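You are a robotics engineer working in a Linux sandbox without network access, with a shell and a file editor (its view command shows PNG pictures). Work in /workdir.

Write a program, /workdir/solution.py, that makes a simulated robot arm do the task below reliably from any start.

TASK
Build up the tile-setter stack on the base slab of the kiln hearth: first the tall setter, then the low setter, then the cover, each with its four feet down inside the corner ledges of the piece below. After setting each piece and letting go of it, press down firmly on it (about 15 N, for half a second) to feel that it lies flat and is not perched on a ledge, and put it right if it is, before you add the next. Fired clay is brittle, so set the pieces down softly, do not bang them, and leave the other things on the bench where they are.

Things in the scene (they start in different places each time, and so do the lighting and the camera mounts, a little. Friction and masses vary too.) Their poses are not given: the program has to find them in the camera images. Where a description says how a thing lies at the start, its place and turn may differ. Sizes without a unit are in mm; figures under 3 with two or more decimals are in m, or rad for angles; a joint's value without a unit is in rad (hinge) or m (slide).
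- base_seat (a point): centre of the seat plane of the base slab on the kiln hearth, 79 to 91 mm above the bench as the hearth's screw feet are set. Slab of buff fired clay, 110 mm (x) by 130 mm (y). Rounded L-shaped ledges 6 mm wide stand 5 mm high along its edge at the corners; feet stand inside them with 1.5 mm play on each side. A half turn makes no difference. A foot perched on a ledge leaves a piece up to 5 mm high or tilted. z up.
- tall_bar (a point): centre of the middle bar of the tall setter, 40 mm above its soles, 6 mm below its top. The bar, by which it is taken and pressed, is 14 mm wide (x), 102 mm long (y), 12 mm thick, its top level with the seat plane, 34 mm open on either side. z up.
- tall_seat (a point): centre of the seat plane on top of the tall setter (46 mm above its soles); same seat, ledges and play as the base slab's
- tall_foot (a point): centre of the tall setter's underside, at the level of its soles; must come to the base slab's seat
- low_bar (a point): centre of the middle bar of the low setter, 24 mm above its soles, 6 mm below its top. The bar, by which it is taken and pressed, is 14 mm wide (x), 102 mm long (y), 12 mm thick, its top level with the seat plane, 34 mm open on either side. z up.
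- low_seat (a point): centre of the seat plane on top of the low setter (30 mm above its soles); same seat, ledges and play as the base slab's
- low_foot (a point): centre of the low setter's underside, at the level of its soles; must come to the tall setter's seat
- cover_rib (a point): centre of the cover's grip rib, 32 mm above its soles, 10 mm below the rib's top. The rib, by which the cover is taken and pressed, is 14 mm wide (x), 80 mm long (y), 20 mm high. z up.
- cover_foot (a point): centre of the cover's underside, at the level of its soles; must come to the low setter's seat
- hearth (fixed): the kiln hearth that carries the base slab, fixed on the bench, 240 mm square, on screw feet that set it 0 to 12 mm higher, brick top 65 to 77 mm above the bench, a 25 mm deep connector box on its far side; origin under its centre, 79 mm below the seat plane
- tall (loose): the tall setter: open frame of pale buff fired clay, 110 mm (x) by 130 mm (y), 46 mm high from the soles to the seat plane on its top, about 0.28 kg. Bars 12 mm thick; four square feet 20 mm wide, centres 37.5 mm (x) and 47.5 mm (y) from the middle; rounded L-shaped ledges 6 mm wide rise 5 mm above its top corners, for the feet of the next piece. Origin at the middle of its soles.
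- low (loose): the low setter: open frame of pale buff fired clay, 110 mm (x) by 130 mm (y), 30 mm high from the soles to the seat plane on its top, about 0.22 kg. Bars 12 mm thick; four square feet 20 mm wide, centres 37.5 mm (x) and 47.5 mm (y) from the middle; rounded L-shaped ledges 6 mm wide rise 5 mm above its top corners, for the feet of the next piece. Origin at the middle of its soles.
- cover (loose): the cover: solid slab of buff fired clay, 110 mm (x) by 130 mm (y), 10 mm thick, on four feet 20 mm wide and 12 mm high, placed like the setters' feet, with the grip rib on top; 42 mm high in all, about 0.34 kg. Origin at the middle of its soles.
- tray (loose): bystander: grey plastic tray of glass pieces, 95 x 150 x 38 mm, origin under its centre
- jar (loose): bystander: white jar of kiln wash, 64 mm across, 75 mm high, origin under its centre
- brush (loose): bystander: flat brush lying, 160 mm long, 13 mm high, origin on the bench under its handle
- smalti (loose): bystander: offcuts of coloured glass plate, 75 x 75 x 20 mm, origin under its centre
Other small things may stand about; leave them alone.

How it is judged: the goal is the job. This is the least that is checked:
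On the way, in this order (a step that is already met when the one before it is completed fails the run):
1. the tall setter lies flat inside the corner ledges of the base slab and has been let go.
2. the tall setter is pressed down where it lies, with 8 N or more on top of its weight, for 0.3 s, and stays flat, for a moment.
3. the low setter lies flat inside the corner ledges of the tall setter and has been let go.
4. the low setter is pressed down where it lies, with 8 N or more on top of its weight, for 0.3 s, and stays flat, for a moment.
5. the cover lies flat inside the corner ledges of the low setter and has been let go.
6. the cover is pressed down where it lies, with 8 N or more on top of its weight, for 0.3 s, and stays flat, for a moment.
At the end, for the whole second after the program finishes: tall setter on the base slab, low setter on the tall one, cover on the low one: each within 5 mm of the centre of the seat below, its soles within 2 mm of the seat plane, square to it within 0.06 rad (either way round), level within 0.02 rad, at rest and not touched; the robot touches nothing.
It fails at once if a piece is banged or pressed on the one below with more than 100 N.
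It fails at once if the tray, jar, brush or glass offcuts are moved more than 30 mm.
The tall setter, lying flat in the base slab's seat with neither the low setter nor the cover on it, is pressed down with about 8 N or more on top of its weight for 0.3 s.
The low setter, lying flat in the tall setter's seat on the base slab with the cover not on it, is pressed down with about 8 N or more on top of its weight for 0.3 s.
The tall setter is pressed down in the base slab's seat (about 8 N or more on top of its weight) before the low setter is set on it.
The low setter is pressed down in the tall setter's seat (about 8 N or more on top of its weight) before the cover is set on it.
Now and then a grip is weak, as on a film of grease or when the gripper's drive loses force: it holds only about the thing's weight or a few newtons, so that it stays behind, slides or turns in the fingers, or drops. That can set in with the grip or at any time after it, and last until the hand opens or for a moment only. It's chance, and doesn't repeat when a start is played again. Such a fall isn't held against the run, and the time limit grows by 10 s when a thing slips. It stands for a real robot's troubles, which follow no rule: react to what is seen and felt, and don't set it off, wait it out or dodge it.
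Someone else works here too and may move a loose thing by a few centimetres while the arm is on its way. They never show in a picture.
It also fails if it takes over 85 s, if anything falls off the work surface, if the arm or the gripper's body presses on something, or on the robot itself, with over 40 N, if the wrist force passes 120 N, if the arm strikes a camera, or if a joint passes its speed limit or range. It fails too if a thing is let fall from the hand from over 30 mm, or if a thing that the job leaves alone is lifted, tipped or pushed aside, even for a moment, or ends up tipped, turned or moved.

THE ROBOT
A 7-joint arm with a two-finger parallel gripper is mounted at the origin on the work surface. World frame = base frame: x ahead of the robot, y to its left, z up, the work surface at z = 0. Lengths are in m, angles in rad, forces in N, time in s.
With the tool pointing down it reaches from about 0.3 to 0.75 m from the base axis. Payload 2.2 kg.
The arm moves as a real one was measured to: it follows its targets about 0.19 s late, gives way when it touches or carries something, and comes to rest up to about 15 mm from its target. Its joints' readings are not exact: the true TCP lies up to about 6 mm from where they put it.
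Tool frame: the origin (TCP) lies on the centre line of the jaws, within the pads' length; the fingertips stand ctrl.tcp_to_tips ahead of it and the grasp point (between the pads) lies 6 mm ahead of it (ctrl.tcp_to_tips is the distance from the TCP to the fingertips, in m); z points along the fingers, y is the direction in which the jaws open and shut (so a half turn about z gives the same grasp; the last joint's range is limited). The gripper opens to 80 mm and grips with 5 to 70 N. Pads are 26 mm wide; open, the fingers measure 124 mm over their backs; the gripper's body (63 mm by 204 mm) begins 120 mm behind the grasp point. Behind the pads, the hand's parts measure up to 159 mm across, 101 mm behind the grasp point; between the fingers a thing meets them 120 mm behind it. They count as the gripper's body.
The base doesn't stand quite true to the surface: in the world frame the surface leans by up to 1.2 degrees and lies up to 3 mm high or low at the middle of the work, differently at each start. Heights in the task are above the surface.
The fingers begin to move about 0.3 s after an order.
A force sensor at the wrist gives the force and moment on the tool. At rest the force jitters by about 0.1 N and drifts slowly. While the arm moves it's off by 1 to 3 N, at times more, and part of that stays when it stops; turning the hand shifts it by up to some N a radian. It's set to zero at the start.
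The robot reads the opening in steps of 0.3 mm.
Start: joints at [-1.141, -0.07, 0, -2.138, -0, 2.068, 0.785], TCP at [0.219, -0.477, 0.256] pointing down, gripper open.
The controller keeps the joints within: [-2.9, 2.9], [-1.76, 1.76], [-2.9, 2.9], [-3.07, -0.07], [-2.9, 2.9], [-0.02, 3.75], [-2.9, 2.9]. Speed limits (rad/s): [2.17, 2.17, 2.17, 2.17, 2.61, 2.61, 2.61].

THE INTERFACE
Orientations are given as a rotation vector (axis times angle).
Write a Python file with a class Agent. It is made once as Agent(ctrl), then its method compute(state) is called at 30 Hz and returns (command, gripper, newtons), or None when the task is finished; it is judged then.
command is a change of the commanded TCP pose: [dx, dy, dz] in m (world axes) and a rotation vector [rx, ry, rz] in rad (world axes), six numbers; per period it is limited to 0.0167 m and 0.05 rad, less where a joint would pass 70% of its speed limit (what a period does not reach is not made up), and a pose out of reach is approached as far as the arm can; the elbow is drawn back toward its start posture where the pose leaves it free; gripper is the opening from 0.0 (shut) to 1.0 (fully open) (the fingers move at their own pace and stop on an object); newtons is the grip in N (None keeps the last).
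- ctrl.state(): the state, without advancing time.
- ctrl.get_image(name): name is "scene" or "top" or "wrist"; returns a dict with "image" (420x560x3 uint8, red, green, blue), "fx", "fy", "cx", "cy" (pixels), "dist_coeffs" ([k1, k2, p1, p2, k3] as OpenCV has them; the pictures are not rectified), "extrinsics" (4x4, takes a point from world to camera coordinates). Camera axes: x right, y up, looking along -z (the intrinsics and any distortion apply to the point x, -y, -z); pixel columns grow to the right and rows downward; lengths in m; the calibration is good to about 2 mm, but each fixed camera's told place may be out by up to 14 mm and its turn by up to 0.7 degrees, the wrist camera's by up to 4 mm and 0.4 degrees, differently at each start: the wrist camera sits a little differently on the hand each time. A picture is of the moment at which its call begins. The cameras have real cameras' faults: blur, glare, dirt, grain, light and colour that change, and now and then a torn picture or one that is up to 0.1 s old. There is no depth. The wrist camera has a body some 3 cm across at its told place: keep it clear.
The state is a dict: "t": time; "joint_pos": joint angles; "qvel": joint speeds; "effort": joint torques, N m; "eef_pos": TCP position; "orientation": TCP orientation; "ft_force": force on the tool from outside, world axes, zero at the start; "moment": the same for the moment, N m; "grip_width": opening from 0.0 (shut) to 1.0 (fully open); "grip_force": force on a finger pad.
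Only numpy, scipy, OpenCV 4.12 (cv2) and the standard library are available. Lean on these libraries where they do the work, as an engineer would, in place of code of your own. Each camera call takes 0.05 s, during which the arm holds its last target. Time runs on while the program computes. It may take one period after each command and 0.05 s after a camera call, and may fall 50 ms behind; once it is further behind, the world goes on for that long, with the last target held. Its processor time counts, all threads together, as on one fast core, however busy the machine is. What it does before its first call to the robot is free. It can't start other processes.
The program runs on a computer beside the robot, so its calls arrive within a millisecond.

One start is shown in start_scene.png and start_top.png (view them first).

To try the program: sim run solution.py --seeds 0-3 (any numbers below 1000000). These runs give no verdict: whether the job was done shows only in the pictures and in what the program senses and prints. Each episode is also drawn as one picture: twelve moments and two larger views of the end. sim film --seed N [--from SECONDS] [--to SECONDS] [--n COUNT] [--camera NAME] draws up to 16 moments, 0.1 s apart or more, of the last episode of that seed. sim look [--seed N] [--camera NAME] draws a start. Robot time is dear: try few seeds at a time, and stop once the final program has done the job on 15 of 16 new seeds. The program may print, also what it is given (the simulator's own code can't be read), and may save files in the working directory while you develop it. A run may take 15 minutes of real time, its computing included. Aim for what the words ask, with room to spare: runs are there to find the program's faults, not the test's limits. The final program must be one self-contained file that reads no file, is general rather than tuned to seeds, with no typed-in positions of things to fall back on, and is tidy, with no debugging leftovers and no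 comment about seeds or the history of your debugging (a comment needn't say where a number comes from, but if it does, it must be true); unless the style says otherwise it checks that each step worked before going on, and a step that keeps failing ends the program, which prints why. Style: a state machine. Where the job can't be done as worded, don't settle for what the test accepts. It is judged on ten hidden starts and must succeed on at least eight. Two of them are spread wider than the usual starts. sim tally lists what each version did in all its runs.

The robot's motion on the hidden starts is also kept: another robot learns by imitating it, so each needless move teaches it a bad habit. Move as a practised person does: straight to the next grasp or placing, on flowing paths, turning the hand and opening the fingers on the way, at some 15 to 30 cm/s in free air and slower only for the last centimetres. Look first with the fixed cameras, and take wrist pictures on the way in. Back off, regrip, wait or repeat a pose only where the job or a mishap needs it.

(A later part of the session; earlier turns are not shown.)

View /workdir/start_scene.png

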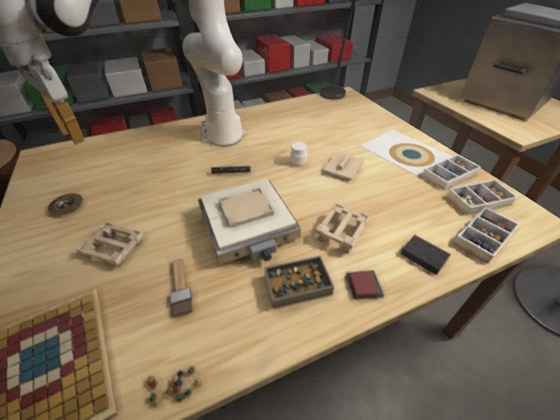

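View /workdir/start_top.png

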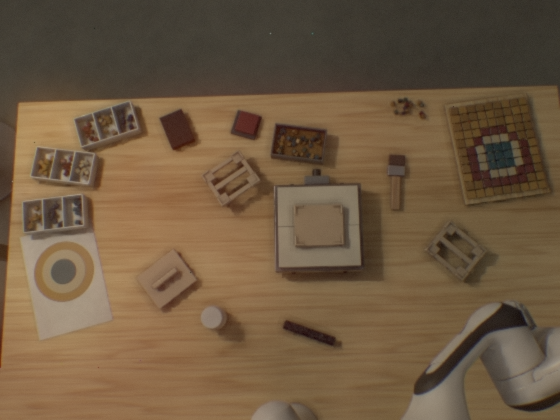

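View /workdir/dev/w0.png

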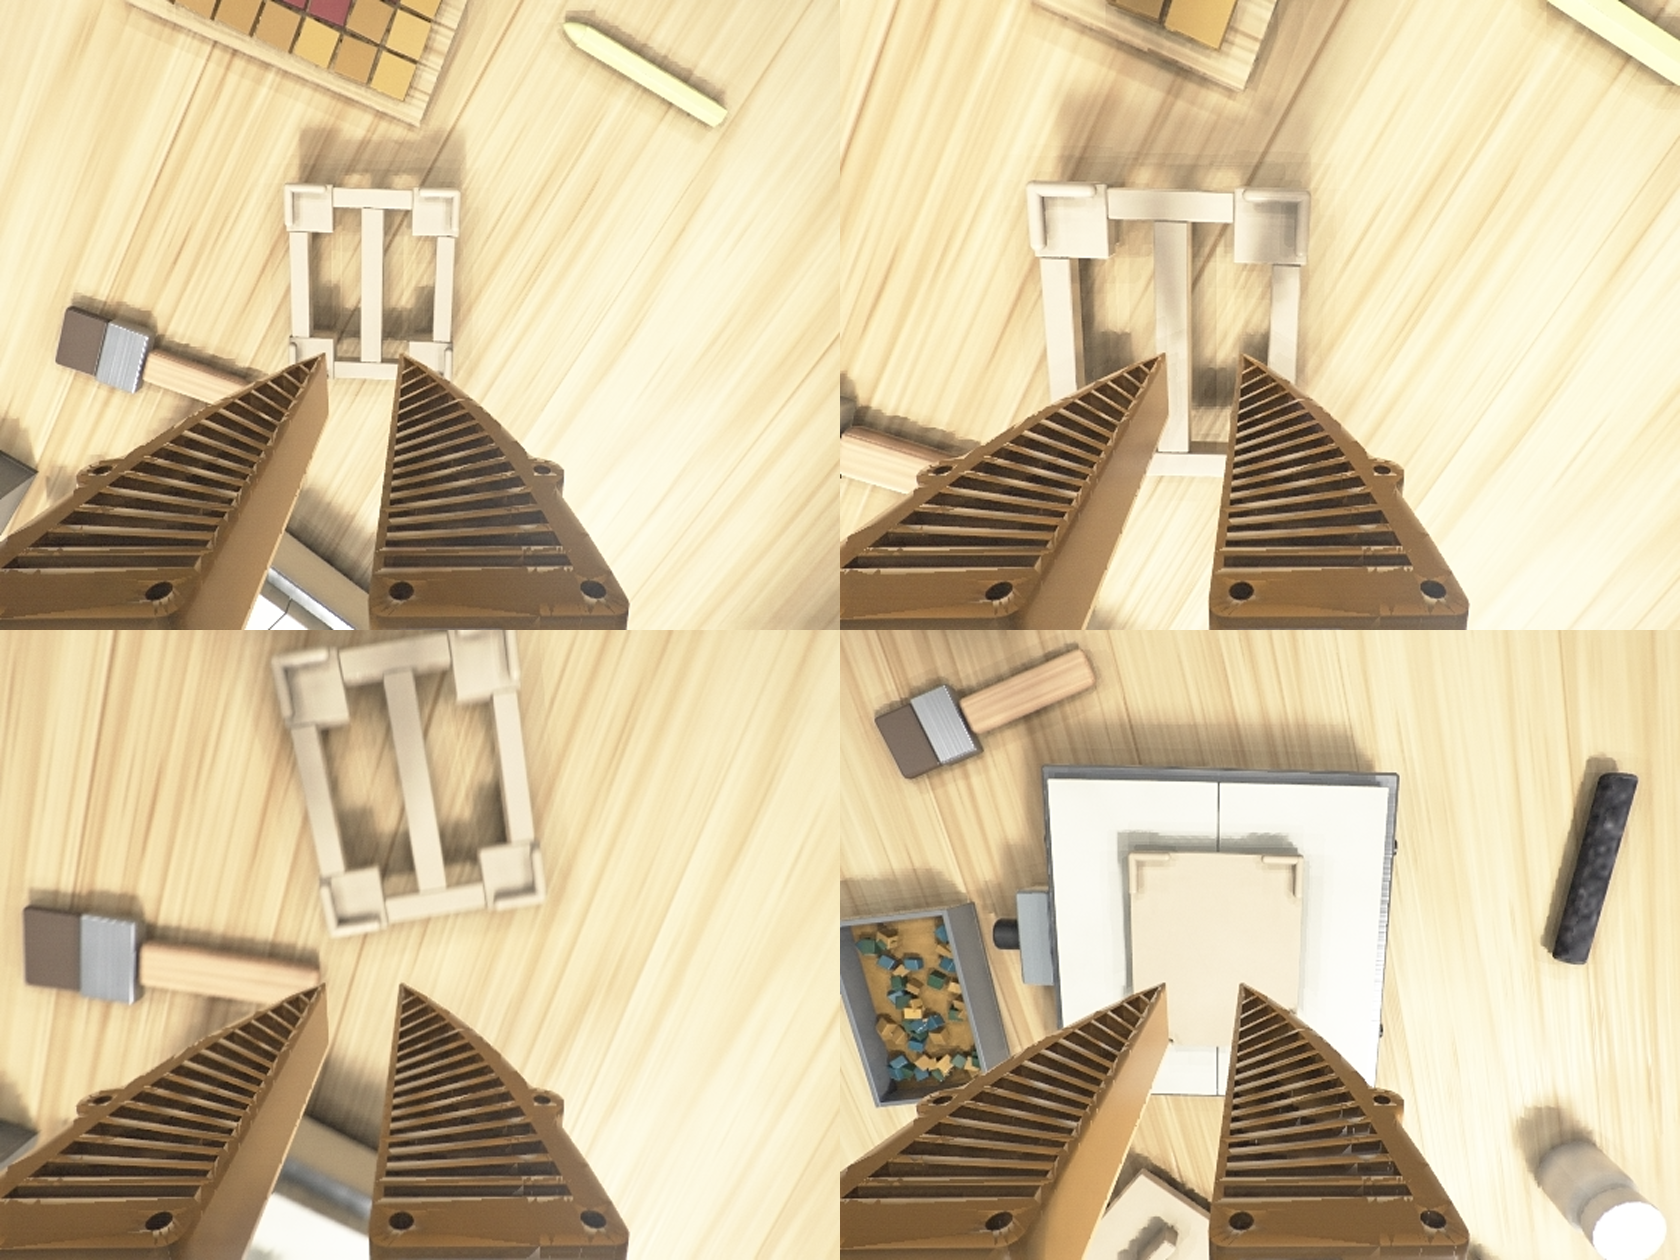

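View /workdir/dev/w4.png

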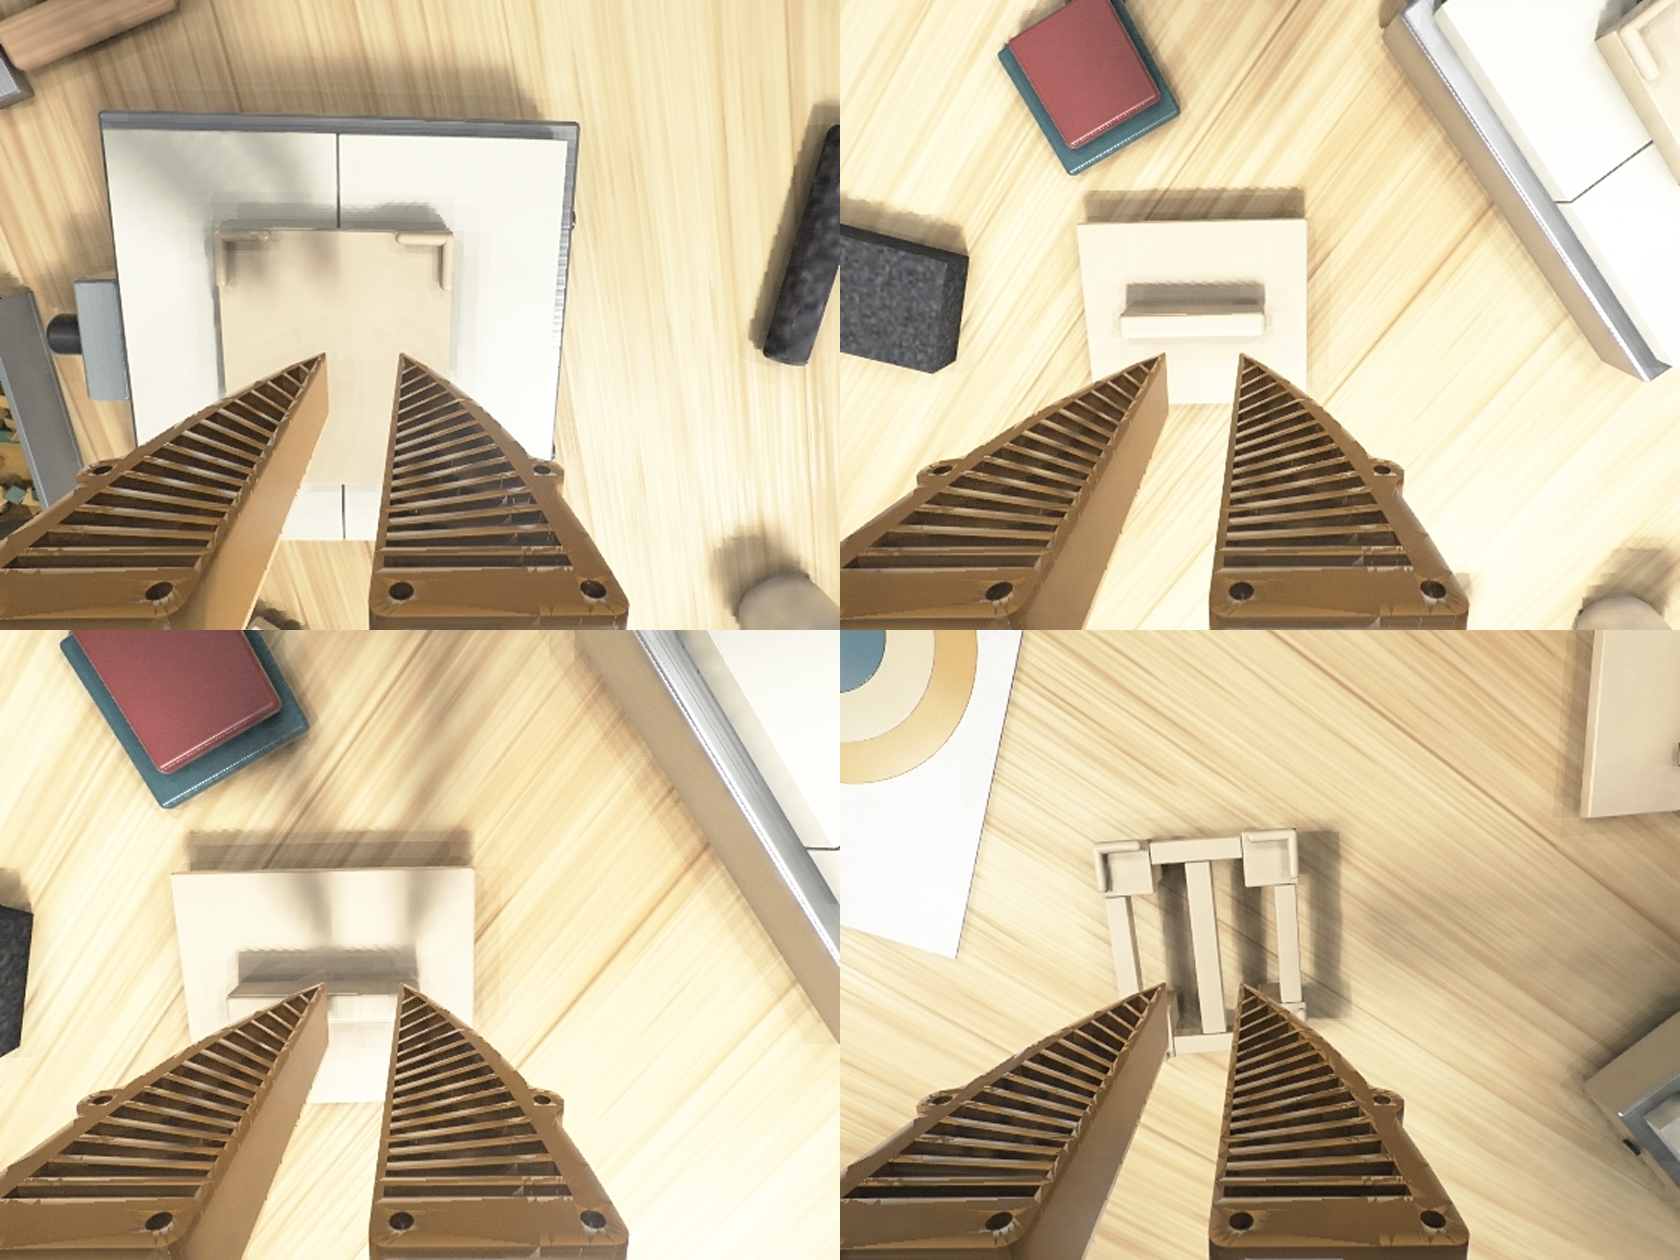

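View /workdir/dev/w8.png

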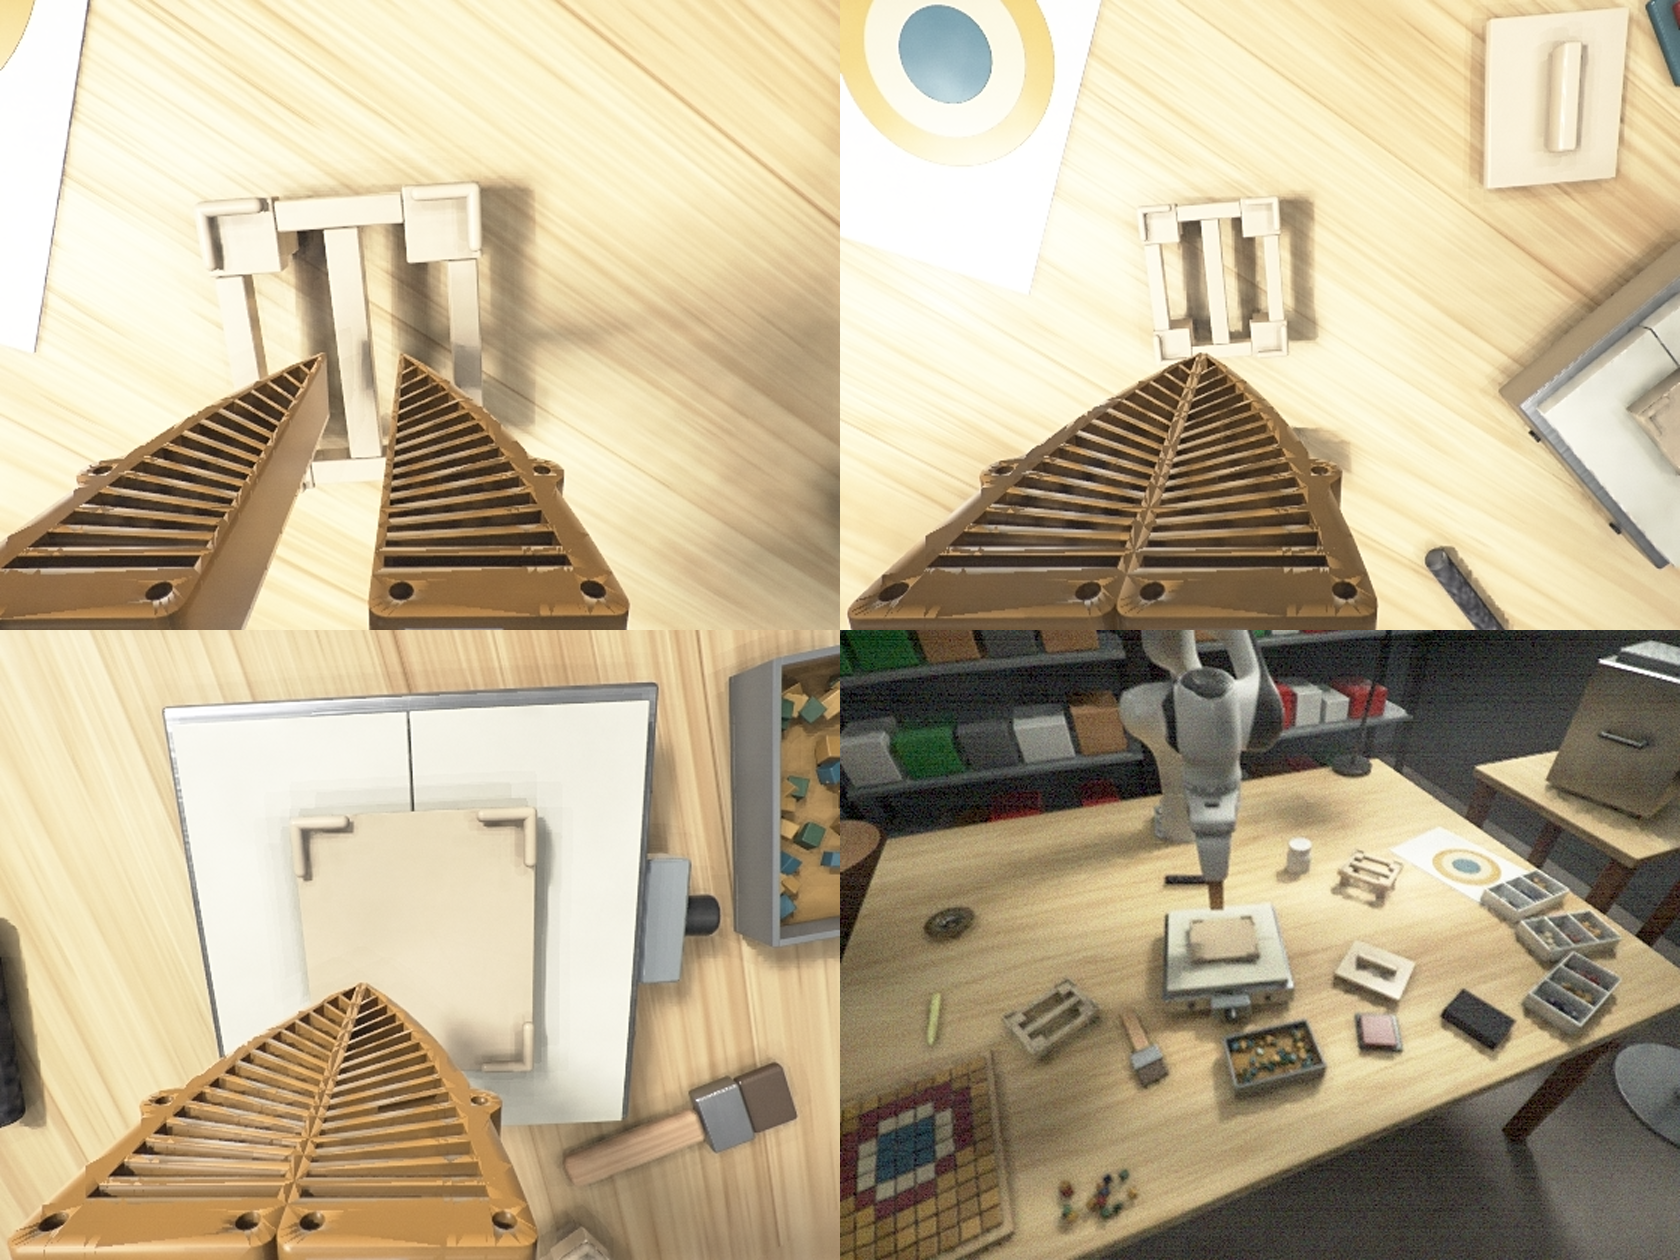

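```bash
cd /workdir/dev; cat > kin.py <<'E'
import numpy as np
from scipy.spatial.transform import Rotation as R
DH=[(0,.333,0),(0,0,-np.pi/2),(0,.316,np.pi/2),(.0825,0,np.pi/2),(-.0825,.384,-np.pi/2),(0,0,np.pi/2),(.088,0,np.pi/2)]
def frames(q):
    T=np.eye(4);out=[]
    for (a,d,al),t in zip(DH,q):
        ca,sa,ct,st=np.cos(al),np.sin(al),np.cos(t),np.sin(t)
        T=T@np.array([[ct,-st,0,a],[st*ca,ct*ca,-sa,-d*sa],[st*sa,ct*sa,ca,d*ca],[0,0,0,1]]);out.append(T)
    return out
def pose(st):
    H=np.eye(4); H[:3,:3]=R.from_rotvec(st['orientation']).as_matrix(); H[:3,3]=st['eef_pos']; return H
E
cat > d.py <<'E'
from kin import *
import pickle
np.set_printoptions(precision=4,suppress=True,linewidth=200)
log,ims=pickle.load(open('data/p1.pkl','rb'))
for i in (0,200,400,700): print(np.linalg.inv(frames(log[i][0]['joint_pos'])[-1])@pose(log[i][0]))
np.set_printoptions(precision=3)
for st,p,y,g in log[::12]: print('%.2f'%st['t'],st['joint_pos'],st['effort'])
E
python3 d.py
```

```text
[[ 0.7074  0.7068 -0.     -0.    ]
 [-0.7068  0.7074 -0.     -0.    ]
 [-0.      0.      1.      0.2873]
 [ 0.      0.      0.      1.    ]]
[[ 0.7074  0.7068 -0.     -0.    ]
 [-0.7068  0.7074  0.      0.    ]
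 [ 0.     -0.      1.      0.2873]
 [ 0.      0.      0.      1.    ]]
[[ 0.7074  0.7068 -0.     -0.    ]
 [-0.7068  0.7074 -0.     -0.    ]
 [ 0.      0.      1.      0.2873]
 [ 0.      0.      0.      1.    ]]
[[ 0.7074  0.7068  0.      0.    ]
 [-0.7068  0.7074 -0.     -0.    ]
 [-0.      0.      1.      0.2873]
 [ 0.      0.      0.      1.    ]]
0.00 [-1.141 -0.07   0.    -2.138 -0.     2.068  0.785] [ -0.142 -27.577  -0.191  22.729   0.555   2.426  -0.011]
0.40 [-1.129 -0.065  0.014 -2.138  0.     2.068  0.798] [  3.441 -26.388   3.393  24.025   1.056   3.148   0.492]
0.80 [-0.965  0.088  0.143 -2.007 -0.005  2.094  1.046] [ -1.08  -31.126  -0.447  24.234  -0.56    2.951   0.411]
1.20 [-0.776  0.387  0.182 -1.671 -0.061  2.065  1.249] [ -4.106 -43.89   -0.953  24.296  -0.513   1.847   0.353]
1.60 [-0.754  0.456  0.164 -1.579 -0.064  2.036  1.26 ] [  0.59  -43.516   2.221  24.293   0.117   1.91    0.138]
2.05 [-0.731  0.456  0.139 -1.575 -0.064  2.034  1.26 ] [ -0.389 -43.828   1.246  24.545   0.645   1.954   0.138]
2.45 [-0.714  0.476  0.119 -1.578 -0.064  2.044  1.26 ] [ -0.26  -41.117   1.001  20.833   0.875   3.086   0.096]
2.85 [-0.696  0.582  0.094 -1.632 -0.064  2.195  1.26 ] [ -0.245 -48.492   1.355  22.947   0.8     3.247   0.069]
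3.25 [-0.684  0.614  0.08  -1.636 -0.064  2.231  1.26 ] [ -0.297 -47.816   1.027  22.162   1.188   3.079   0.049]
3.65 [-0.675  0.614  0.07  -1.636 -0.064  2.232  1.26 ] [ -0.261 -47.917   0.856  22.241   1.517   3.12    0.019]
4.10 [-0.663  0.614  0.061 -1.636 -0.062  2.232  1.263] [  0.724 -49.664   1.375  21.339   1.828   3.036   0.457]
4.50 [-0.594  0.521  0.052 -1.726 -0.047  2.232  1.429] [  0.942 -48.18    1.166  21.259   1.8     2.78    0.438]
4.95 [-0.434  0.267  0.053 -1.945 -0.038  2.214  1.837] [  0.29  -40.067   1.438  21.572   1.773   1.934   0.428]
5.35 [-0.315  0.075  0.104 -2.053 -0.027  2.126  2.237] [ -1.63  -32.802  -0.913  21.651   1.732   1.922   0.316]
5.75 [-0.258 -0.006  0.126 -2.084 -0.02   2.079  2.427] [ -0.685 -30.762  -0.704  22.069   1.742   1.941   0.353]
6.15 [-0.254 -0.01   0.123 -2.088 -0.019  2.077  2.442] [  0.262 -31.393  -0.874  22.397   1.76    2.014   0.393]
6.60 [-0.238 -0.01   0.107 -2.088 -0.019  2.077  2.443] [  0.172 -31.476  -0.886  22.381   1.72    2.011   0.411]
7.00 [-0.226 -0.009  0.095 -2.115 -0.019  2.092  2.443] [  0.223 -27.785  -0.877  21.179   1.583   3.152   0.411]
7.40 [-0.214  0.055  0.084 -2.2   -0.019  2.236  2.447] [  0.23  -32.027  -0.619  22.167   1.224   3.225   0.399]
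7.80 [-0.204  0.082  0.074 -2.211 -0.019  2.271  2.447] [  0.183 -31.958  -0.582  21.255   1.207   3.122   0.407]
8.20 [-0.196  0.082  0.065 -2.211 -0.019  2.272  2.447] [  0.192 -32.009  -0.597  21.302   1.254   3.147   0.41 ]
8.65 [-0.181  0.082  0.061 -2.211 -0.019  2.273  2.447] [  1.672 -31.361   1.573  22.576   0.948   3.162  -0.249]
9.05 [-0.093  0.137  0.111 -2.131 -0.019  2.274  2.371] [  0.783 -32.01    1.519  23.022  -0.423   1.91   -0.373]
9.45 [ 0.036  0.334  0.185 -1.853 -0.063  2.194  2.197] [ -1.072 -39.131   1.577  23.223  -0.579   1.903  -0.349]
9.85 [ 0.122  0.509  0.197 -1.598 -0.095  2.103  2.068] [ -1.202 -45.481   1.999  23.775  -0.55    1.917  -0.352]
10.25 [ 0.14   0.54   0.178 -1.551 -0.095  2.087  2.042] [  0.641 -45.477   2.894  24.088   0.349   1.965  -0.388]
10.70 [ 0.165  0.54   0.15  -1.548 -0.095  2.086  2.037] [  0.233 -45.78    2.224  24.173   1.061   2.002  -0.415]
11.10 [ 0.183  0.562  0.128 -1.548 -0.095  2.093  2.035] [  0.311 -43.865   1.87   21.092   1.436   3.165  -0.41 ]
11.50 [ 0.201  0.64   0.105 -1.559 -0.095  2.175  2.034] [  0.365 -50.09    2.084  23.038   1.703   3.272  -0.395]
11.90 [ 0.212  0.643  0.091 -1.559 -0.088  2.181  2.03 ] [  0.305 -49.028   1.642  22.547   1.782   3.137  -0.405]
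12.35 [ 0.223  0.643  0.078 -1.559 -0.079  2.182  2.024] [  0.425 -49.258   1.487  22.543   1.776   3.147  -0.428]
12.75 [ 0.241  0.626  0.078 -1.583 -0.078  2.19   1.945] [  1.413 -50.919   3.666  21.272   1.346   3.115  -0.411]
13.15 [ 0.269  0.475  0.151 -1.773 -0.078  2.223  1.665] [  0.7   -45.737   3.537  20.974   0.267   3.087  -0.346]
13.55 [ 0.323  0.263  0.254 -2.001 -0.078  2.233  1.291] [ -0.458 -37.478   2.068  20.854   1.382   2.937  -0.292]
13.95 [ 0.401  0.123  0.296 -2.127 -0.064  2.233  1.023] [ -0.781 -32.501   0.712  21.027   1.856   2.49   -0.321]
14.35 [ 0.438  0.088  0.283 -2.158 -0.055  2.233  0.949] [  0.507 -32.337   0.315  21.051   1.835   2.572  -0.371]
14.75 [ 0.472  0.088  0.246 -2.158 -0.052  2.233  0.941] [  0.669 -32.881   0.397  21.104   1.835   2.604  -0.389]
15.20 [ 0.504  0.088  0.213 -2.161 -0.05   2.234  0.94 ] [  0.735 -31.071   0.309  20.185   1.742   3.051  -0.382]
15.60 [ 0.535  0.144  0.181 -2.229 -0.05   2.361  0.94 ] [  0.625 -32.384   0.543  20.539   0.616   3.115  -0.212]
16.00 [ 0.558  0.198  0.155 -2.239 -0.05   2.417  0.94 ] [  0.71  -33.963   0.78   20.075   0.691   3.061  -0.229]
16.40 [ 0.579  0.198  0.135 -2.239 -0.05   2.418  0.94 ] [  0.678 -34.125   0.646  20.105   0.926   3.071  -0.245]
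16.85 [ 0.594  0.186  0.119 -2.234 -0.05   2.411  0.94 ] [  0.71  -38.878   0.601  23.233   1.594   1.891  -0.366]
17.25 [ 0.607  0.017  0.107 -2.098 -0.032  2.116  0.927] [  0.706 -30.204  -0.285  22.257   1.872   1.721  -0.395]
17.65 [ 0.622 -0.062  0.093 -2.012 -0.024  1.965  0.92 ] [  0.608 -28.307  -0.656  23.639   1.882   1.875  -0.405]
18.05 [ 0.633 -0.059  0.082 -2.012 -0.024  1.963  0.92 ] [  0.692 -28.678  -0.568  23.792   1.862   1.882  -0.377]
18.50 [ 0.642 -0.059  0.071 -2.012 -0.024  1.963  0.916] [  0.097 -28.638  -1.15   23.017   1.769   1.873  -0.423]
18.90 [ 0.632 -0.065  0.003 -2.056 -0.024  1.972  0.76 ] [ -2.738 -31.009  -2.155  22.106   1.194   3.025  -0.468]
19.30 [ 0.516 -0.108 -0.151 -2.216 -0.024  2.087  0.295] [ -0.99  -27.86   -0.079  21.919  -0.107   2.926  -0.403]
19.70 [ 0.358 -0.071 -0.312 -2.292 -0.024  2.218 -0.265] [  0.263 -25.163   1.367  21.704   1.035   2.86   -0.316]
20.10 [ 0.235  0.034 -0.349 -2.262 -0.005  2.287 -0.591] [ -0.007 -28.979   0.848  22.582   1.728   2.936  -0.321]
20.50 [ 0.19   0.063 -0.319 -2.238  0.001  2.29  -0.636] [ -1.518 -29.366  -0.31   22.302   1.635   2.828  -0.372]
20.90 [ 0.15   0.063 -0.277 -2.237  0.001  2.29  -0.636] [ -1.293 -29.729  -0.037  22.355   1.462   2.841  -0.369]
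21.40 [ 0.114  0.068 -0.241 -2.237  0.001  2.295 -0.636] [ -1.357 -29.687  -0.037  21.556   1.451   2.909  -0.373]
21.80 [ 0.083  0.087 -0.21  -2.237  0.001  2.312 -0.636] [ -1.349 -30.51   -0.058  21.018   1.477   2.913  -0.359]
22.20 [ 0.056  0.104 -0.183 -2.237  0.001  2.329 -0.636] [ -1.359 -30.953  -0.079  20.358   1.482   2.91   -0.36 ]
22.60 [ 0.033  0.121 -0.16  -2.237  0.001  2.346 -0.636] [ -1.35  -31.415  -0.049  19.799   1.458   2.911  -0.354]
23.00 [ 0.013  0.137 -0.139 -2.241  0.001  2.366 -0.636] [ -1.362 -31.758  -0.018  19.638   1.449   2.917  -0.348]
23.40 [-0.005  0.152 -0.122 -2.247  0.001  2.386 -0.636] [ -1.342 -32.044   0.023  19.396   1.382   2.909  -0.335]
23.80 [-0.02   0.167 -0.107 -2.251  0.001  2.406 -0.636] [ -1.363 -32.333   0.045  19.176   1.335   2.922  -0.315]
24.20 [-0.033  0.169 -0.094 -2.252  0.001  2.41  -0.636] [ -1.24  -29.684   0.293  17.559   1.253   3.105  -0.339]
24.60 [-0.044  0.169 -0.084 -2.253  0.001  2.412 -0.636] [ -1.138 -27.45    0.489  16.273   1.198   3.242  -0.34 ]
25.00 [-0.054  0.169 -0.075 -2.254  0.001  2.415 -0.636] [ -1.067 -25.208   0.647  15.007   1.125   3.402  -0.351]
25.40 [-0.062  0.169 -0.067 -2.255  0.001  2.415 -0.636] [ -1.003 -24.781   0.744  14.729   1.026   3.447  -0.337]
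25.80 [-0.068  0.169 -0.061 -2.255  0.001  2.415 -0.636] [ -0.942 -24.78    0.834  14.725   0.94    3.451  -0.342]
26.25 [-0.075  0.169 -0.055 -2.255  0.001  2.415 -0.636] [ -0.878 -24.774   0.897  14.727   0.844   3.453  -0.31 ]
26.65 [-0.079  0.169 -0.05  -2.255  0.001  2.415 -0.636] [ -0.728 -24.579   1.109  15.916   0.787   3.522  -0.301]
27.05 [-0.084  0.169 -0.046 -2.255  0.001  2.416 -0.636] [ -0.709 -24.571   1.158  15.914   0.734   3.512  -0.289]
27.45 [-0.087  0.168 -0.043 -2.255  0.001  2.416 -0.636] [ -0.713 -28.809   1.108  18.178   0.633   3.023  -0.258]
27.85 [-0.088  0.145 -0.038 -2.238  0.001  2.385 -0.636] [ -1.513 -35.642   0.249  21.845   0.543   1.735  -0.174]
28.25 [-0.091  0.083 -0.036 -2.223  0.001  2.319 -0.636] [ -1.348 -32.059   0.421  21.276   0.516   1.685  -0.196]
28.65 [-0.093  0.083 -0.034 -2.223  0.001  2.317 -0.636] [ -1.356 -32.293   0.403  21.402   0.492   1.73   -0.189]
```

```bash
cd /workdir/dev; cat >> kin.py <<'E'
TOOL=np.eye(4); TOOL[:3,:3]=R.from_euler('z',-0.785).as_matrix(); TOOL[2,3]=.2873
def jac(q,L=.2873):
    F=frames(q); p=F[-1][:3,3]+F[-1][:3,2]*L
    return np.array([np.r_[np.cross(T[:3,2],p-T[:3,3]),T[:3,2]] for T in F]).T
def fk(q): return frames(q)[-1]@TOOL
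def perr(A,B): return np.r_[A[:3,3]-B[:3,3],R.from_matrix(A[:3,:3]@B[:3,:3].T).as_rotvec()]
MASS=[4.970684,.646926,3.228604,3.587895,1.225946,1.666555,.735522]
COM=[[.003875,.002081,-.04762],[-.003141,-.02872,.003495],[.027518,.039252,-.066502],[-.05317,.104419,.027454],[-.011953,.041065,-.038437],[.060149,-.014117,-.010517],[.010517,-.004252,.061597]]
def grav(q,mh=.9,ch=(0,0,.15)):
    F=frames(q);t=np.zeros(7)
    for i,m,c in list(zip(range(7),MASS,COM))+[(6,mh,ch)]:
        p=F[i][:3,:3]@c+F[i][:3,3]
        for j in range(i+1): t[j]+=np.cross(F[j][:3,2],p-F[j][:3,3])[2]*m*9.81
    return t
E
cat > d.py <<'E'
from kin import *
import pickle
from scipy.optimize import least_squares
np.set_printoptions(precision=3,suppress=True,linewidth=200)
log,ims=pickle.load(open('data/p1.pkl','rb'))
t=np.array([l[0]['t'] for l in log]);Q=np.array([l[0]['joint_pos'] for l in log]);V=np.array([l[0]['qvel'] for l in log]);E=np.array([l[0]['effort'] for l in log])
def tgt(l):
    H=np.eye(4);H[:3,:3]=(R.from_euler('z',l[2])*R.from_euler('x',np.pi)).as_matrix();H[:3,3]=l[1];return H
def ikrun(k):
    q=Q[0].copy();out=[]
    for l in log:
        H=tgt(l);J=jac(q);Ji=np.linalg.pinv(J)
        q=q+(np.eye(7)-Ji@J)@(Q[0]-q)*k
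        for _ in range(3): q=q+np.linalg.pinv(jac(q))@perr(H,fk(q))
        out.append(q)
    return np.array(out)
for k in (.005,.01,.015,.02,.03,.05):
    QD=ikrun(k); print(k,np.std((QD[:-6]-Q[6:]),0))
E
python3 d.py
```

```text
0.005 [0.256 0.044 0.24  0.041 0.097 0.033 0.062]
0.01 [0.269 0.046 0.255 0.04  0.099 0.031 0.066]
0.015 [0.282 0.048 0.269 0.04  0.103 0.03  0.07 ]
0.02 [0.291 0.049 0.279 0.04  0.105 0.03  0.072]
0.03 [0.302 0.049 0.291 0.04  0.107 0.029 0.074]
0.05 [0.311 0.049 0.301 0.04  0.109 0.028 0.076]
```

```bash
cd /workdir/dev; cat > d.py <<'E'
from kin import *
import pickle
from scipy.optimize import least_squares
np.set_printoptions(precision=3,suppress=True,linewidth=200)
log,ims=pickle.load(open('data/p1.pkl','rb'))
t=np.array([l[0]['t'] for l in log]);Q=np.array([l[0]['joint_pos'] for l in log]);V=np.array([l[0]['qvel'] for l in log]);E=np.array([l[0]['effort'] for l in log])
def tgt(l):
    H=np.eye(4);H[:3,:3]=(R.from_euler('z',l[2])*R.from_euler('x',np.pi)).as_matrix();H[:3,3]=l[1];return H
QD=[];q=Q[0].copy();idx=[0,1,3,4,5,6]
for i,l in enumerate(log):
    q=q.copy();q[2]=Q[min(i+6,len(Q)-1),2]
    for _ in range(4): q[idx]+=np.linalg.solve(jac(q)[:,idx],perr(tgt(l),fk(q)))
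    QD.append(q)
QD=np.array(QD)
G=np.array([grav(q) for q in Q])
for i in range(0,len(t),10): print('%.2f'%t[i],QD[max(i-1,0)]-Q[i],E[i]-G[i],V[i].round(2))
pickle.dump((t,Q,V,E,QD,G),open('data/p1q.pkl','wb'))
E
python3 d.py
```

```text
0.00 [ 0. -0.  0. -0.  0.  0.  0.] [-0.142  0.51  -0.128 -0.265 -0.002 -0.044 -0.011] [-0. -0. -0.  0.  0.  0.  0.]
0.33 [0.047 0.04  0.033 0.029 0.001 0.013 0.077] [2.541 1.447 2.671 0.259 0.418 0.358 0.493] [ 0.07  0.03  0.09  0.   -0.   -0.    0.09]
0.67 [ 0.119  0.204  0.053  0.212 -0.036 -0.009  0.179] [ 0.642  2.077  0.637  1.438 -0.568  0.631  0.443] [ 0.51  0.51  0.38  0.46 -0.    0.07  0.75]
1.00 [ 0.096  0.237  0.003  0.309 -0.055 -0.09   0.111] [-2.571  0.406 -1.896  0.967 -1.035 -0.77   0.339] [ 0.52  0.83  0.08  0.93 -0.17 -0.06  0.54]
1.33 [ 0.027  0.078 -0.01   0.129 -0.027 -0.061  0.038] [-2.495 -1.984 -2.451  1.734 -0.977 -0.526  0.375] [ 0.05  0.22 -0.05  0.29 -0.   -0.08  0.  ]
1.67 [ 0.035  0.057 -0.01   0.095 -0.016 -0.045  0.032] [ 0.36   0.436 -0.505  1.176 -0.325 -0.552  0.143] [ 0.05 -0.   -0.06  0.03 -0.   -0.02 -0.  ]
2.05 [ 0.029  0.057 -0.007  0.091 -0.006 -0.041  0.026] [-0.389  0.22  -0.995  1.443  0.102 -0.509  0.138] [ 0.04 -0.   -0.04 -0.    0.   -0.    0.  ]
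2.38 [ 0.028  0.085 -0.01   0.039 -0.003  0.05   0.025] [-0.213  3.164 -1.037 -1.79   0.34   0.734  0.091] [ 0.05  0.12 -0.06 -0.01 -0.    0.06 -0.  ]
2.72 [ 0.027  0.087 -0.009  0.038 -0.003  0.061  0.026] [-0.259 -0.305 -0.851  0.043  0.28   0.764  0.099] [ 0.05  0.3  -0.06 -0.14 -0.    0.42  0.  ]
3.05 [ 0.024  0.032 -0.005  0.052  0.003 -0.001  0.022] [-0.232 -2.006 -0.756  0.914  0.518  0.809  0.067] [ 0.03  0.05 -0.03  0.    0.    0.05 -0.  ]
3.38 [ 0.023  0.031 -0.004  0.052  0.009 -0.005  0.018] [-0.299 -1.066 -0.917  0.487  0.835  0.707  0.049] [ 0.02  0.   -0.03  0.   -0.    0.   -0.  ]
3.77 [ 0.021  0.03  -0.003  0.052  0.016 -0.005  0.015] [-0.317 -1.104 -0.899  0.523  1.12   0.708  0.002] [ 0.02  0.   -0.02 -0.    0.   -0.    0.  ]
4.10 [ 0.039 -0.02  -0.004 -0.006  0.021  0.002  0.073] [ 0.724 -2.811 -0.225 -0.393  1.357  0.621  0.455] [ 0.06 -0.02 -0.03 -0.    0.03  0.    0.08]
4.43 [ 0.071 -0.118 -0.002 -0.112  0.022  0.009  0.179] [ 1.172 -3.74   0.082 -0.47   1.338  0.511  0.461] [ 0.26 -0.4  -0.02 -0.39  0.04  0.    0.64]
4.82 [ 0.069 -0.112  0.004 -0.086  0.025 -0.027  0.197] [-2.877 -0.261 -2.25  -1.044  1.341 -0.581  0.403] [ 0.36 -0.57 -0.   -0.47  0.01 -0.06  0.8 ]
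5.15 [ 0.064 -0.084  0.025 -0.034  0.024 -0.048  0.215] [-0.316 -1.72   0.061 -0.547  1.289 -0.447  0.368] [ 0.32 -0.5   0.15 -0.27  0.03 -0.24  1.05]
5.48 [ 0.033 -0.012  0.008  0.015  0.021 -0.027  0.112] [-1.536 -0.425 -1.199 -0.958  1.234 -0.424  0.31 ] [ 0.17 -0.25  0.08 -0.09  0.02 -0.15  0.59]
5.82 [ 0.013  0.023 -0.     0.032  0.017 -0.01   0.034] [-0.381 -1.331 -0.711 -0.674  1.239 -0.41   0.351] [ 0.02 -0.02 -0.   -0.02  0.   -0.01  0.08]
6.15 [ 0.019  0.024 -0.006  0.035  0.017 -0.01   0.026] [ 0.262 -1.802 -0.831 -0.424  1.249 -0.339  0.394] [ 0.03  0.   -0.03 -0.    0.   -0.    0.  ]
6.53 [ 0.017  0.024 -0.005  0.035  0.018 -0.01   0.026] [ 0.187 -1.802 -0.831 -0.444  1.202 -0.335  0.406] [ 0.04 -0.   -0.04 -0.   -0.    0.    0.  ]
6.87 [ 0.018  0.046 -0.005  0.006  0.015  0.048  0.027] [ 0.239  0.034 -0.829 -1.221  1.165  0.638  0.408] [ 0.03  0.   -0.03 -0.09  0.   -0.    0.  ]
7.20 [ 0.018  0.086 -0.005  0.011  0.009  0.089  0.03 ] [ 0.134  0.797 -0.899 -0.565  0.896  0.817  0.418] [ 0.03  0.19 -0.03 -0.24  0.    0.41  0.01]
7.53 [ 0.018  0.046 -0.004  0.044  0.007  0.023  0.028] [ 0.243 -1.769 -0.767  0.613  0.732  0.899  0.411] [ 0.03  0.1  -0.03 -0.03  0.    0.12  0.  ]
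7.87 [ 0.017  0.038 -0.004  0.045  0.008  0.014  0.027] [ 0.183 -0.701 -0.82  -0.02   0.788  0.826  0.403] [ 0.02  0.   -0.02 -0.   -0.    0.    0.  ]
8.20 [ 0.017  0.038 -0.004  0.045  0.01   0.014  0.027] [ 0.192 -0.733 -0.826  0.027  0.807  0.833  0.409] [ 0.02  0.   -0.02  0.   -0.    0.    0.  ]
8.58 [0.04  0.058 0.002 0.072 0.008 0.006 0.002] [ 1.265 -0.369  0.493  0.675  0.641  0.85   0.018] [ 0.06  0.   -0.    0.    0.    0.01  0.  ]
8.92 [ 0.063  0.145  0.035  0.189 -0.017 -0.038 -0.07 ] [ 1.398  1.135  1.532  1.665 -0.147  0.233 -0.378] [ 0.25  0.19  0.18  0.28 -0.   -0.   -0.27]
9.25 [ 0.067  0.213  0.027  0.302 -0.058 -0.107 -0.103] [-0.236  0.688  0.025  1.36  -1.088 -0.426 -0.337] [ 0.33  0.51  0.19  0.73 -0.14 -0.22 -0.44]
9.58 [ 0.047  0.189  0.002  0.287 -0.043 -0.113 -0.083] [-1.439 -0.073 -0.74   0.889 -1.062 -0.513 -0.331] [ 0.26  0.51  0.04  0.75 -0.11 -0.27 -0.38]
9.92 [ 0.016  0.099 -0.007  0.162 -0.028 -0.07  -0.024] [-0.817 -0.737 -1.356  1.242 -0.973 -0.47  -0.371] [ 0.04  0.16 -0.01  0.23  0.   -0.08 -0.11]
10.25 [ 0.019  0.08  -0.011  0.134 -0.013 -0.059 -0.014] [ 0.641  0.201 -0.311  1.363 -0.164 -0.434 -0.388] [ 0.05  0.   -0.07  0.02  0.   -0.01 -0.02]
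10.63 [ 0.013  0.078 -0.008  0.131  0.001 -0.057 -0.018] [ 0.233  0.073 -0.556  1.413  0.53  -0.423 -0.398] [ 0.05  0.   -0.06  0.    0.    0.   -0.01]
10.97 [ 0.013  0.103 -0.01   0.102  0.007  0.001 -0.019] [ 0.374  2.342 -0.621 -0.556  0.879  0.405 -0.396] [ 0.05  0.07 -0.06  0.    0.    0.   -0.01]
11.30 [ 0.009  0.089 -0.009  0.087  0.013  0.018 -0.02 ] [ 0.295 -0.76  -0.478  0.04   1.016  0.848 -0.402] [ 0.05  0.23 -0.06 -0.05 -0.    0.26 -0.  ]
11.63 [ 0.007  0.052 -0.005  0.089  0.021 -0.017 -0.024] [ 0.382 -1.169 -0.481  0.486  1.326  0.778 -0.402] [ 0.03 -0.   -0.03 -0.    0.02  0.03 -0.01]
11.97 [ 0.007  0.052 -0.007  0.089  0.024 -0.019 -0.024] [ 0.308 -1.302 -0.53   0.575  1.298  0.8   -0.402] [ 0.03  0.   -0.03  0.    0.02  0.   -0.01]
12.35 [ 0.005  0.044 -0.001  0.079  0.02  -0.016 -0.032] [ 0.425 -1.471 -0.455  0.519  1.306  0.795 -0.43 ] [ 0.02 -0.   -0.02 -0.    0.01  0.   -0.02]
12.68 [ 0.016 -0.036  0.011 -0.033  0.016  0.014 -0.109] [ 1.406 -3.348  1.59  -0.778  1.051  0.759 -0.42 ] [ 0.08 -0.12  0.01 -0.16  0.    0.05 -0.35]
13.02 [ 0.014 -0.109  0.041 -0.125 -0.007  0.031 -0.188] [ 0.976 -3.201  1.281 -0.68  -0.009  0.715 -0.35 ] [ 0.07 -0.45  0.22 -0.55 -0.    0.09 -0.79]
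13.35 [ 0.019 -0.109  0.042 -0.113 -0.003  0.024 -0.214] [ 0.117 -1.921  0.418 -0.747  0.094  0.665 -0.309] [ 0.13 -0.54  0.27 -0.58 -0.    0.02 -0.96]
13.68 [ 0.021 -0.058  0.016 -0.047  0.023  0.01  -0.172] [-0.743 -1.006 -0.451 -0.759  1.419  0.317 -0.297] [ 0.2  -0.4   0.14 -0.36  0.02  0.   -0.75]
14.02 [-0.    -0.001 -0.001  0.009  0.02   0.001 -0.08 ] [-0.615 -0.931 -0.679 -0.748  1.36   0.032 -0.34 ] [ 0.13 -0.16 -0.   -0.14  0.04 -0.   -0.32]
14.35 [ 0.002  0.02  -0.016  0.028  0.019  0.001 -0.037] [ 0.507 -1.664 -0.502 -0.767  1.347  0.127 -0.373] [ 0.08 -0.01 -0.1  -0.01  0.01  0.   -0.05]
14.68 [ 0.002  0.019 -0.014  0.029  0.02   0.001 -0.032] [ 0.726 -1.864 -0.298 -0.713  1.356  0.148 -0.395] [ 0.09  0.   -0.09 -0.    0.01 -0.   -0.01]
15.07 [-0.001  0.025 -0.011  0.023  0.019  0.013 -0.032] [ 0.683 -1.703 -0.377 -0.835  1.361  0.203 -0.41 ] [ 0.06 -0.   -0.06 -0.    0.01 -0.   -0.  ]
15.40 [ 0.001  0.1   -0.014  0.015 -0.002  0.092 -0.018] [ 0.579  2.637 -0.485 -1.792  0.752  0.544 -0.275] [ 0.08  0.14 -0.08 -0.21 -0.    0.37  0.  ]
15.73 [-0.001  0.056 -0.011  0.05  -0.007  0.021 -0.014] [ 0.768 -2.086 -0.164  0.587  0.101  0.739 -0.195] [ 0.06  0.21 -0.07 -0.02  0.    0.19  0.  ]
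16.07 [-0.003  0.037 -0.008  0.05  -0.001  0.003 -0.019] [ 0.655 -0.787 -0.349  0.198  0.355  0.644 -0.21 ] [ 0.05 -0.   -0.05 -0.   -0.    0.   -0.  ]
16.40 [-0.003  0.037 -0.008  0.05   0.005  0.002 -0.023] [ 0.678 -0.845 -0.319  0.225  0.518  0.639 -0.246] [ 0.05 -0.   -0.05  0.   -0.    0.   -0.  ]
16.78 [-0.006 -0.033 -0.004  0.074  0.024 -0.095 -0.036] [ 0.693 -4.45  -0.263  2.435  0.961 -0.455 -0.329] [ 0.03 -0.08 -0.03  0.03 -0.   -0.01  0.  ]
17.12 [-0.006 -0.063 -0.006  0.135  0.037 -0.192 -0.045] [ 0.801 -3.234 -0.228  1.565  1.362 -0.603 -0.401] [ 0.04 -0.52 -0.03  0.44  0.07 -0.92 -0.05]
17.45 [-0.008  0.043 -0.005  0.08   0.026 -0.05  -0.036] [ 0.548  2.689 -0.493 -1.762  1.311 -0.808 -0.389] [ 0.04 -0.19 -0.04  0.21  0.02 -0.35 -0.02]
17.78 [-0.009  0.054 -0.005  0.064  0.025 -0.022 -0.034] [ 0.69  -0.039 -0.369  0.377  1.329 -0.586 -0.406] [ 0.03  0.01 -0.03 -0.    0.   -0.   -0.  ]
18.12 [-0.009  0.053 -0.005  0.064  0.024 -0.022 -0.034] [ 0.65   0.02  -0.385  0.365  1.314 -0.589 -0.393] [ 0.03 -0.   -0.02  0.   -0.   -0.    0.  ]
18.50 [-0.018  0.041 -0.014  0.04   0.025 -0.01  -0.068] [ 0.097  0.07  -0.969 -0.39   1.21  -0.612 -0.425] [ 0.01  0.   -0.04 -0.   -0.   -0.   -0.08]
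18.83 [-0.052 -0.014 -0.049 -0.058  0.022  0.057 -0.191] [-2.7   -2.462 -2.003 -1.175  0.777  0.627 -0.47 ] [-0.08 -0.05 -0.25 -0.22  0.    0.06 -0.64]
19.17 [-0.074 -0.001 -0.075 -0.066  0.005  0.09  -0.285] [-1.608 -1.854 -1.104 -0.968 -0.259  0.516 -0.432] [-0.34 -0.12 -0.43 -0.43 -0.    0.33 -1.29]
19.50 [-0.067  0.091 -0.061  0.032  0.018  0.072 -0.284] [-0.168  0.664  0.36  -0.506 -0.639  0.522 -0.373] [-0.4   0.07 -0.42 -0.21  0.    0.33 -1.44]
19.83 [-0.048  0.131 -0.011  0.104  0.067  0.023 -0.188] [ 0.34   0.017  0.817  1.483  1.309  0.493 -0.311] [-0.35  0.28 -0.13  0.03  0.01  0.23 -0.95]
20.17 [-0.01   0.082  0.011  0.089  0.057 -0.004 -0.06 ] [-0.171 -0.47   1.491  1.104  1.181  0.494 -0.329] [-0.13  0.15  0.01  0.11  0.04  0.02 -0.26]
20.50 [-0.013  0.063  0.018  0.073  0.048 -0.005 -0.032] [-1.518  0.274  0.21   0.968  1.081  0.407 -0.372] [-0.09 -0.    0.12  0.01  0.    0.    0.  ]
20.83 [-0.017  0.062  0.022  0.072  0.041 -0.004 -0.027] [-1.309  0.252  0.406  0.995  0.914  0.41  -0.37 ] [-0.1   0.    0.09  0.    0.   -0.    0.  ]
21.27 [-0.008  0.068  0.014  0.067  0.04   0.008 -0.026] [-1.402  0.754  0.407  0.446  0.877  0.483 -0.364] [-0.07  0.02  0.08  0.    0.    0.02  0.  ]
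21.60 [-0.007  0.065  0.013  0.061  0.039  0.012 -0.026] [-1.331  0.421  0.385  0.128  0.915  0.511 -0.354] [-0.08  0.05  0.08 -0.   -0.    0.05 -0.  ]
21.93 [-0.005  0.061  0.011  0.056  0.038  0.014 -0.025] [-1.344  0.466  0.396 -0.252  0.932  0.494 -0.36 ] [-0.07  0.04  0.07  0.    0.    0.04 -0.  ]
22.27 [-0.003  0.058  0.01   0.051  0.037  0.017 -0.024] [-1.335  0.489  0.374 -0.652  0.931  0.496 -0.369] [-0.06  0.04  0.06  0.   -0.    0.04  0.  ]
22.60 [-0.002  0.055  0.009  0.046  0.036  0.019 -0.023] [-1.35   0.498  0.398 -0.954  0.93   0.495 -0.354] [-0.05  0.04  0.06 -0.   -0.    0.04  0.  ]
22.93 [-0.001  0.053  0.008  0.045  0.035  0.019 -0.022] [-1.35   0.511  0.41  -0.914  0.911  0.495 -0.333] [-0.05  0.03  0.05 -0.01 -0.    0.05  0.  ]
23.27 [ 0.001  0.053  0.007  0.045  0.034  0.018 -0.021] [-1.368  0.538  0.399 -0.9    0.893  0.488 -0.335] [-0.04  0.04  0.04 -0.01  0.    0.05  0.  ]
23.60 [ 0.002  0.053  0.006  0.046  0.033  0.018 -0.021] [-1.375  0.536  0.401 -0.914  0.853  0.49  -0.332] [-0.04  0.04  0.04 -0.01 -0.    0.05  0.  ]
23.93 [ 0.003  0.056  0.005  0.045  0.032  0.021 -0.02 ] [-1.32   1.76   0.477 -1.635  0.819  0.565 -0.336] [-0.03 -0.    0.03  0.   -0.   -0.   -0.  ]
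24.27 [ 0.004  0.07   0.004  0.043  0.031  0.036 -0.019] [-1.241  3.61   0.633 -2.719  0.75   0.699 -0.345] [-0.03  0.    0.03 -0.    0.    0.01  0.  ]
24.60 [ 0.006  0.083  0.004  0.042  0.03   0.05  -0.019] [-1.138  5.483  0.734 -3.786  0.705  0.822 -0.34 ] [-0.03 -0.    0.02 -0.   -0.    0.01 -0.  ]
24.93 [ 0.007  0.097  0.003  0.041  0.03   0.063 -0.018] [-1.065  7.344  0.834 -4.854  0.648  0.963 -0.364] [-0.02 -0.    0.02 -0.   -0.    0.01  0.  ]
25.27 [ 0.008  0.099  0.003  0.041  0.027  0.066 -0.017] [-0.997  8.137  0.892 -5.303  0.573  1.021 -0.342] [-0.02 -0.    0.02 -0.   -0.   -0.    0.  ]
25.60 [ 0.009  0.099  0.003  0.041  0.025  0.066 -0.015] [-0.97   8.159  0.931 -5.32   0.481  1.043 -0.335] [-0.02 -0.    0.02  0.   -0.    0.   -0.  ]
25.93 [ 0.009  0.099  0.002  0.041  0.023  0.066 -0.014] [-0.933  8.18   0.966 -5.313  0.414  1.016 -0.326] [-0.02 -0.    0.02  0.    0.    0.    0.  ]
26.32 [ 0.01   0.103  0.002  0.047  0.021  0.063 -0.012] [-0.883  8.205  1.    -5.229  0.36   1.043 -0.304] [-0.01 -0.    0.01 -0.    0.   -0.   -0.  ]
26.65 [ 0.011  0.111  0.002  0.059  0.02   0.059 -0.011] [-0.728  8.369  1.189 -4.126  0.298  1.099 -0.301] [-0.01 -0.    0.01 -0.    0.    0.   -0.  ]
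26.98 [ 0.012  0.111  0.002  0.059  0.019  0.059 -0.01 ] [-0.69   8.36   1.222 -4.137  0.242  1.092 -0.283] [-0.01  0.    0.01  0.   -0.    0.   -0.  ]
27.32 [ 0.012  0.09   0.001  0.06   0.016  0.037 -0.008] [-0.684  7.274  1.207 -3.575  0.192  0.945 -0.302] [-0.01 -0.    0.01 -0.    0.   -0.   -0.  ]
27.65 [ 0.008  0.001  0.003  0.072  0.007 -0.068 -0.003] [-1.155 -2.838  0.6    1.705  0.089 -0.474 -0.207] [-0.   -0.02  0.02  0.03 -0.   -0.   -0.  ]
27.98 [ 0.007  0.005  0.001  0.061  0.004 -0.062 -0.001] [-1.403 -0.67   0.382  0.153 -0.027 -0.816 -0.186] [-0.01 -0.22  0.    0.06  0.   -0.24  0.  ]
28.32 [ 0.007  0.037  0.001  0.058  0.004 -0.032 -0.001] [-1.366 -0.833  0.409  0.141 -0.056 -0.675 -0.181] [-0.01 -0.01  0.01 -0.    0.   -0.01 -0.  ]
28.65 [ 0.008  0.037  0.     0.058  0.004 -0.031 -0.   ] [-1.356 -0.818  0.401  0.104 -0.054 -0.729 -0.19 ] [-0.  0.  0.  0. -0. -0.  0.]
```

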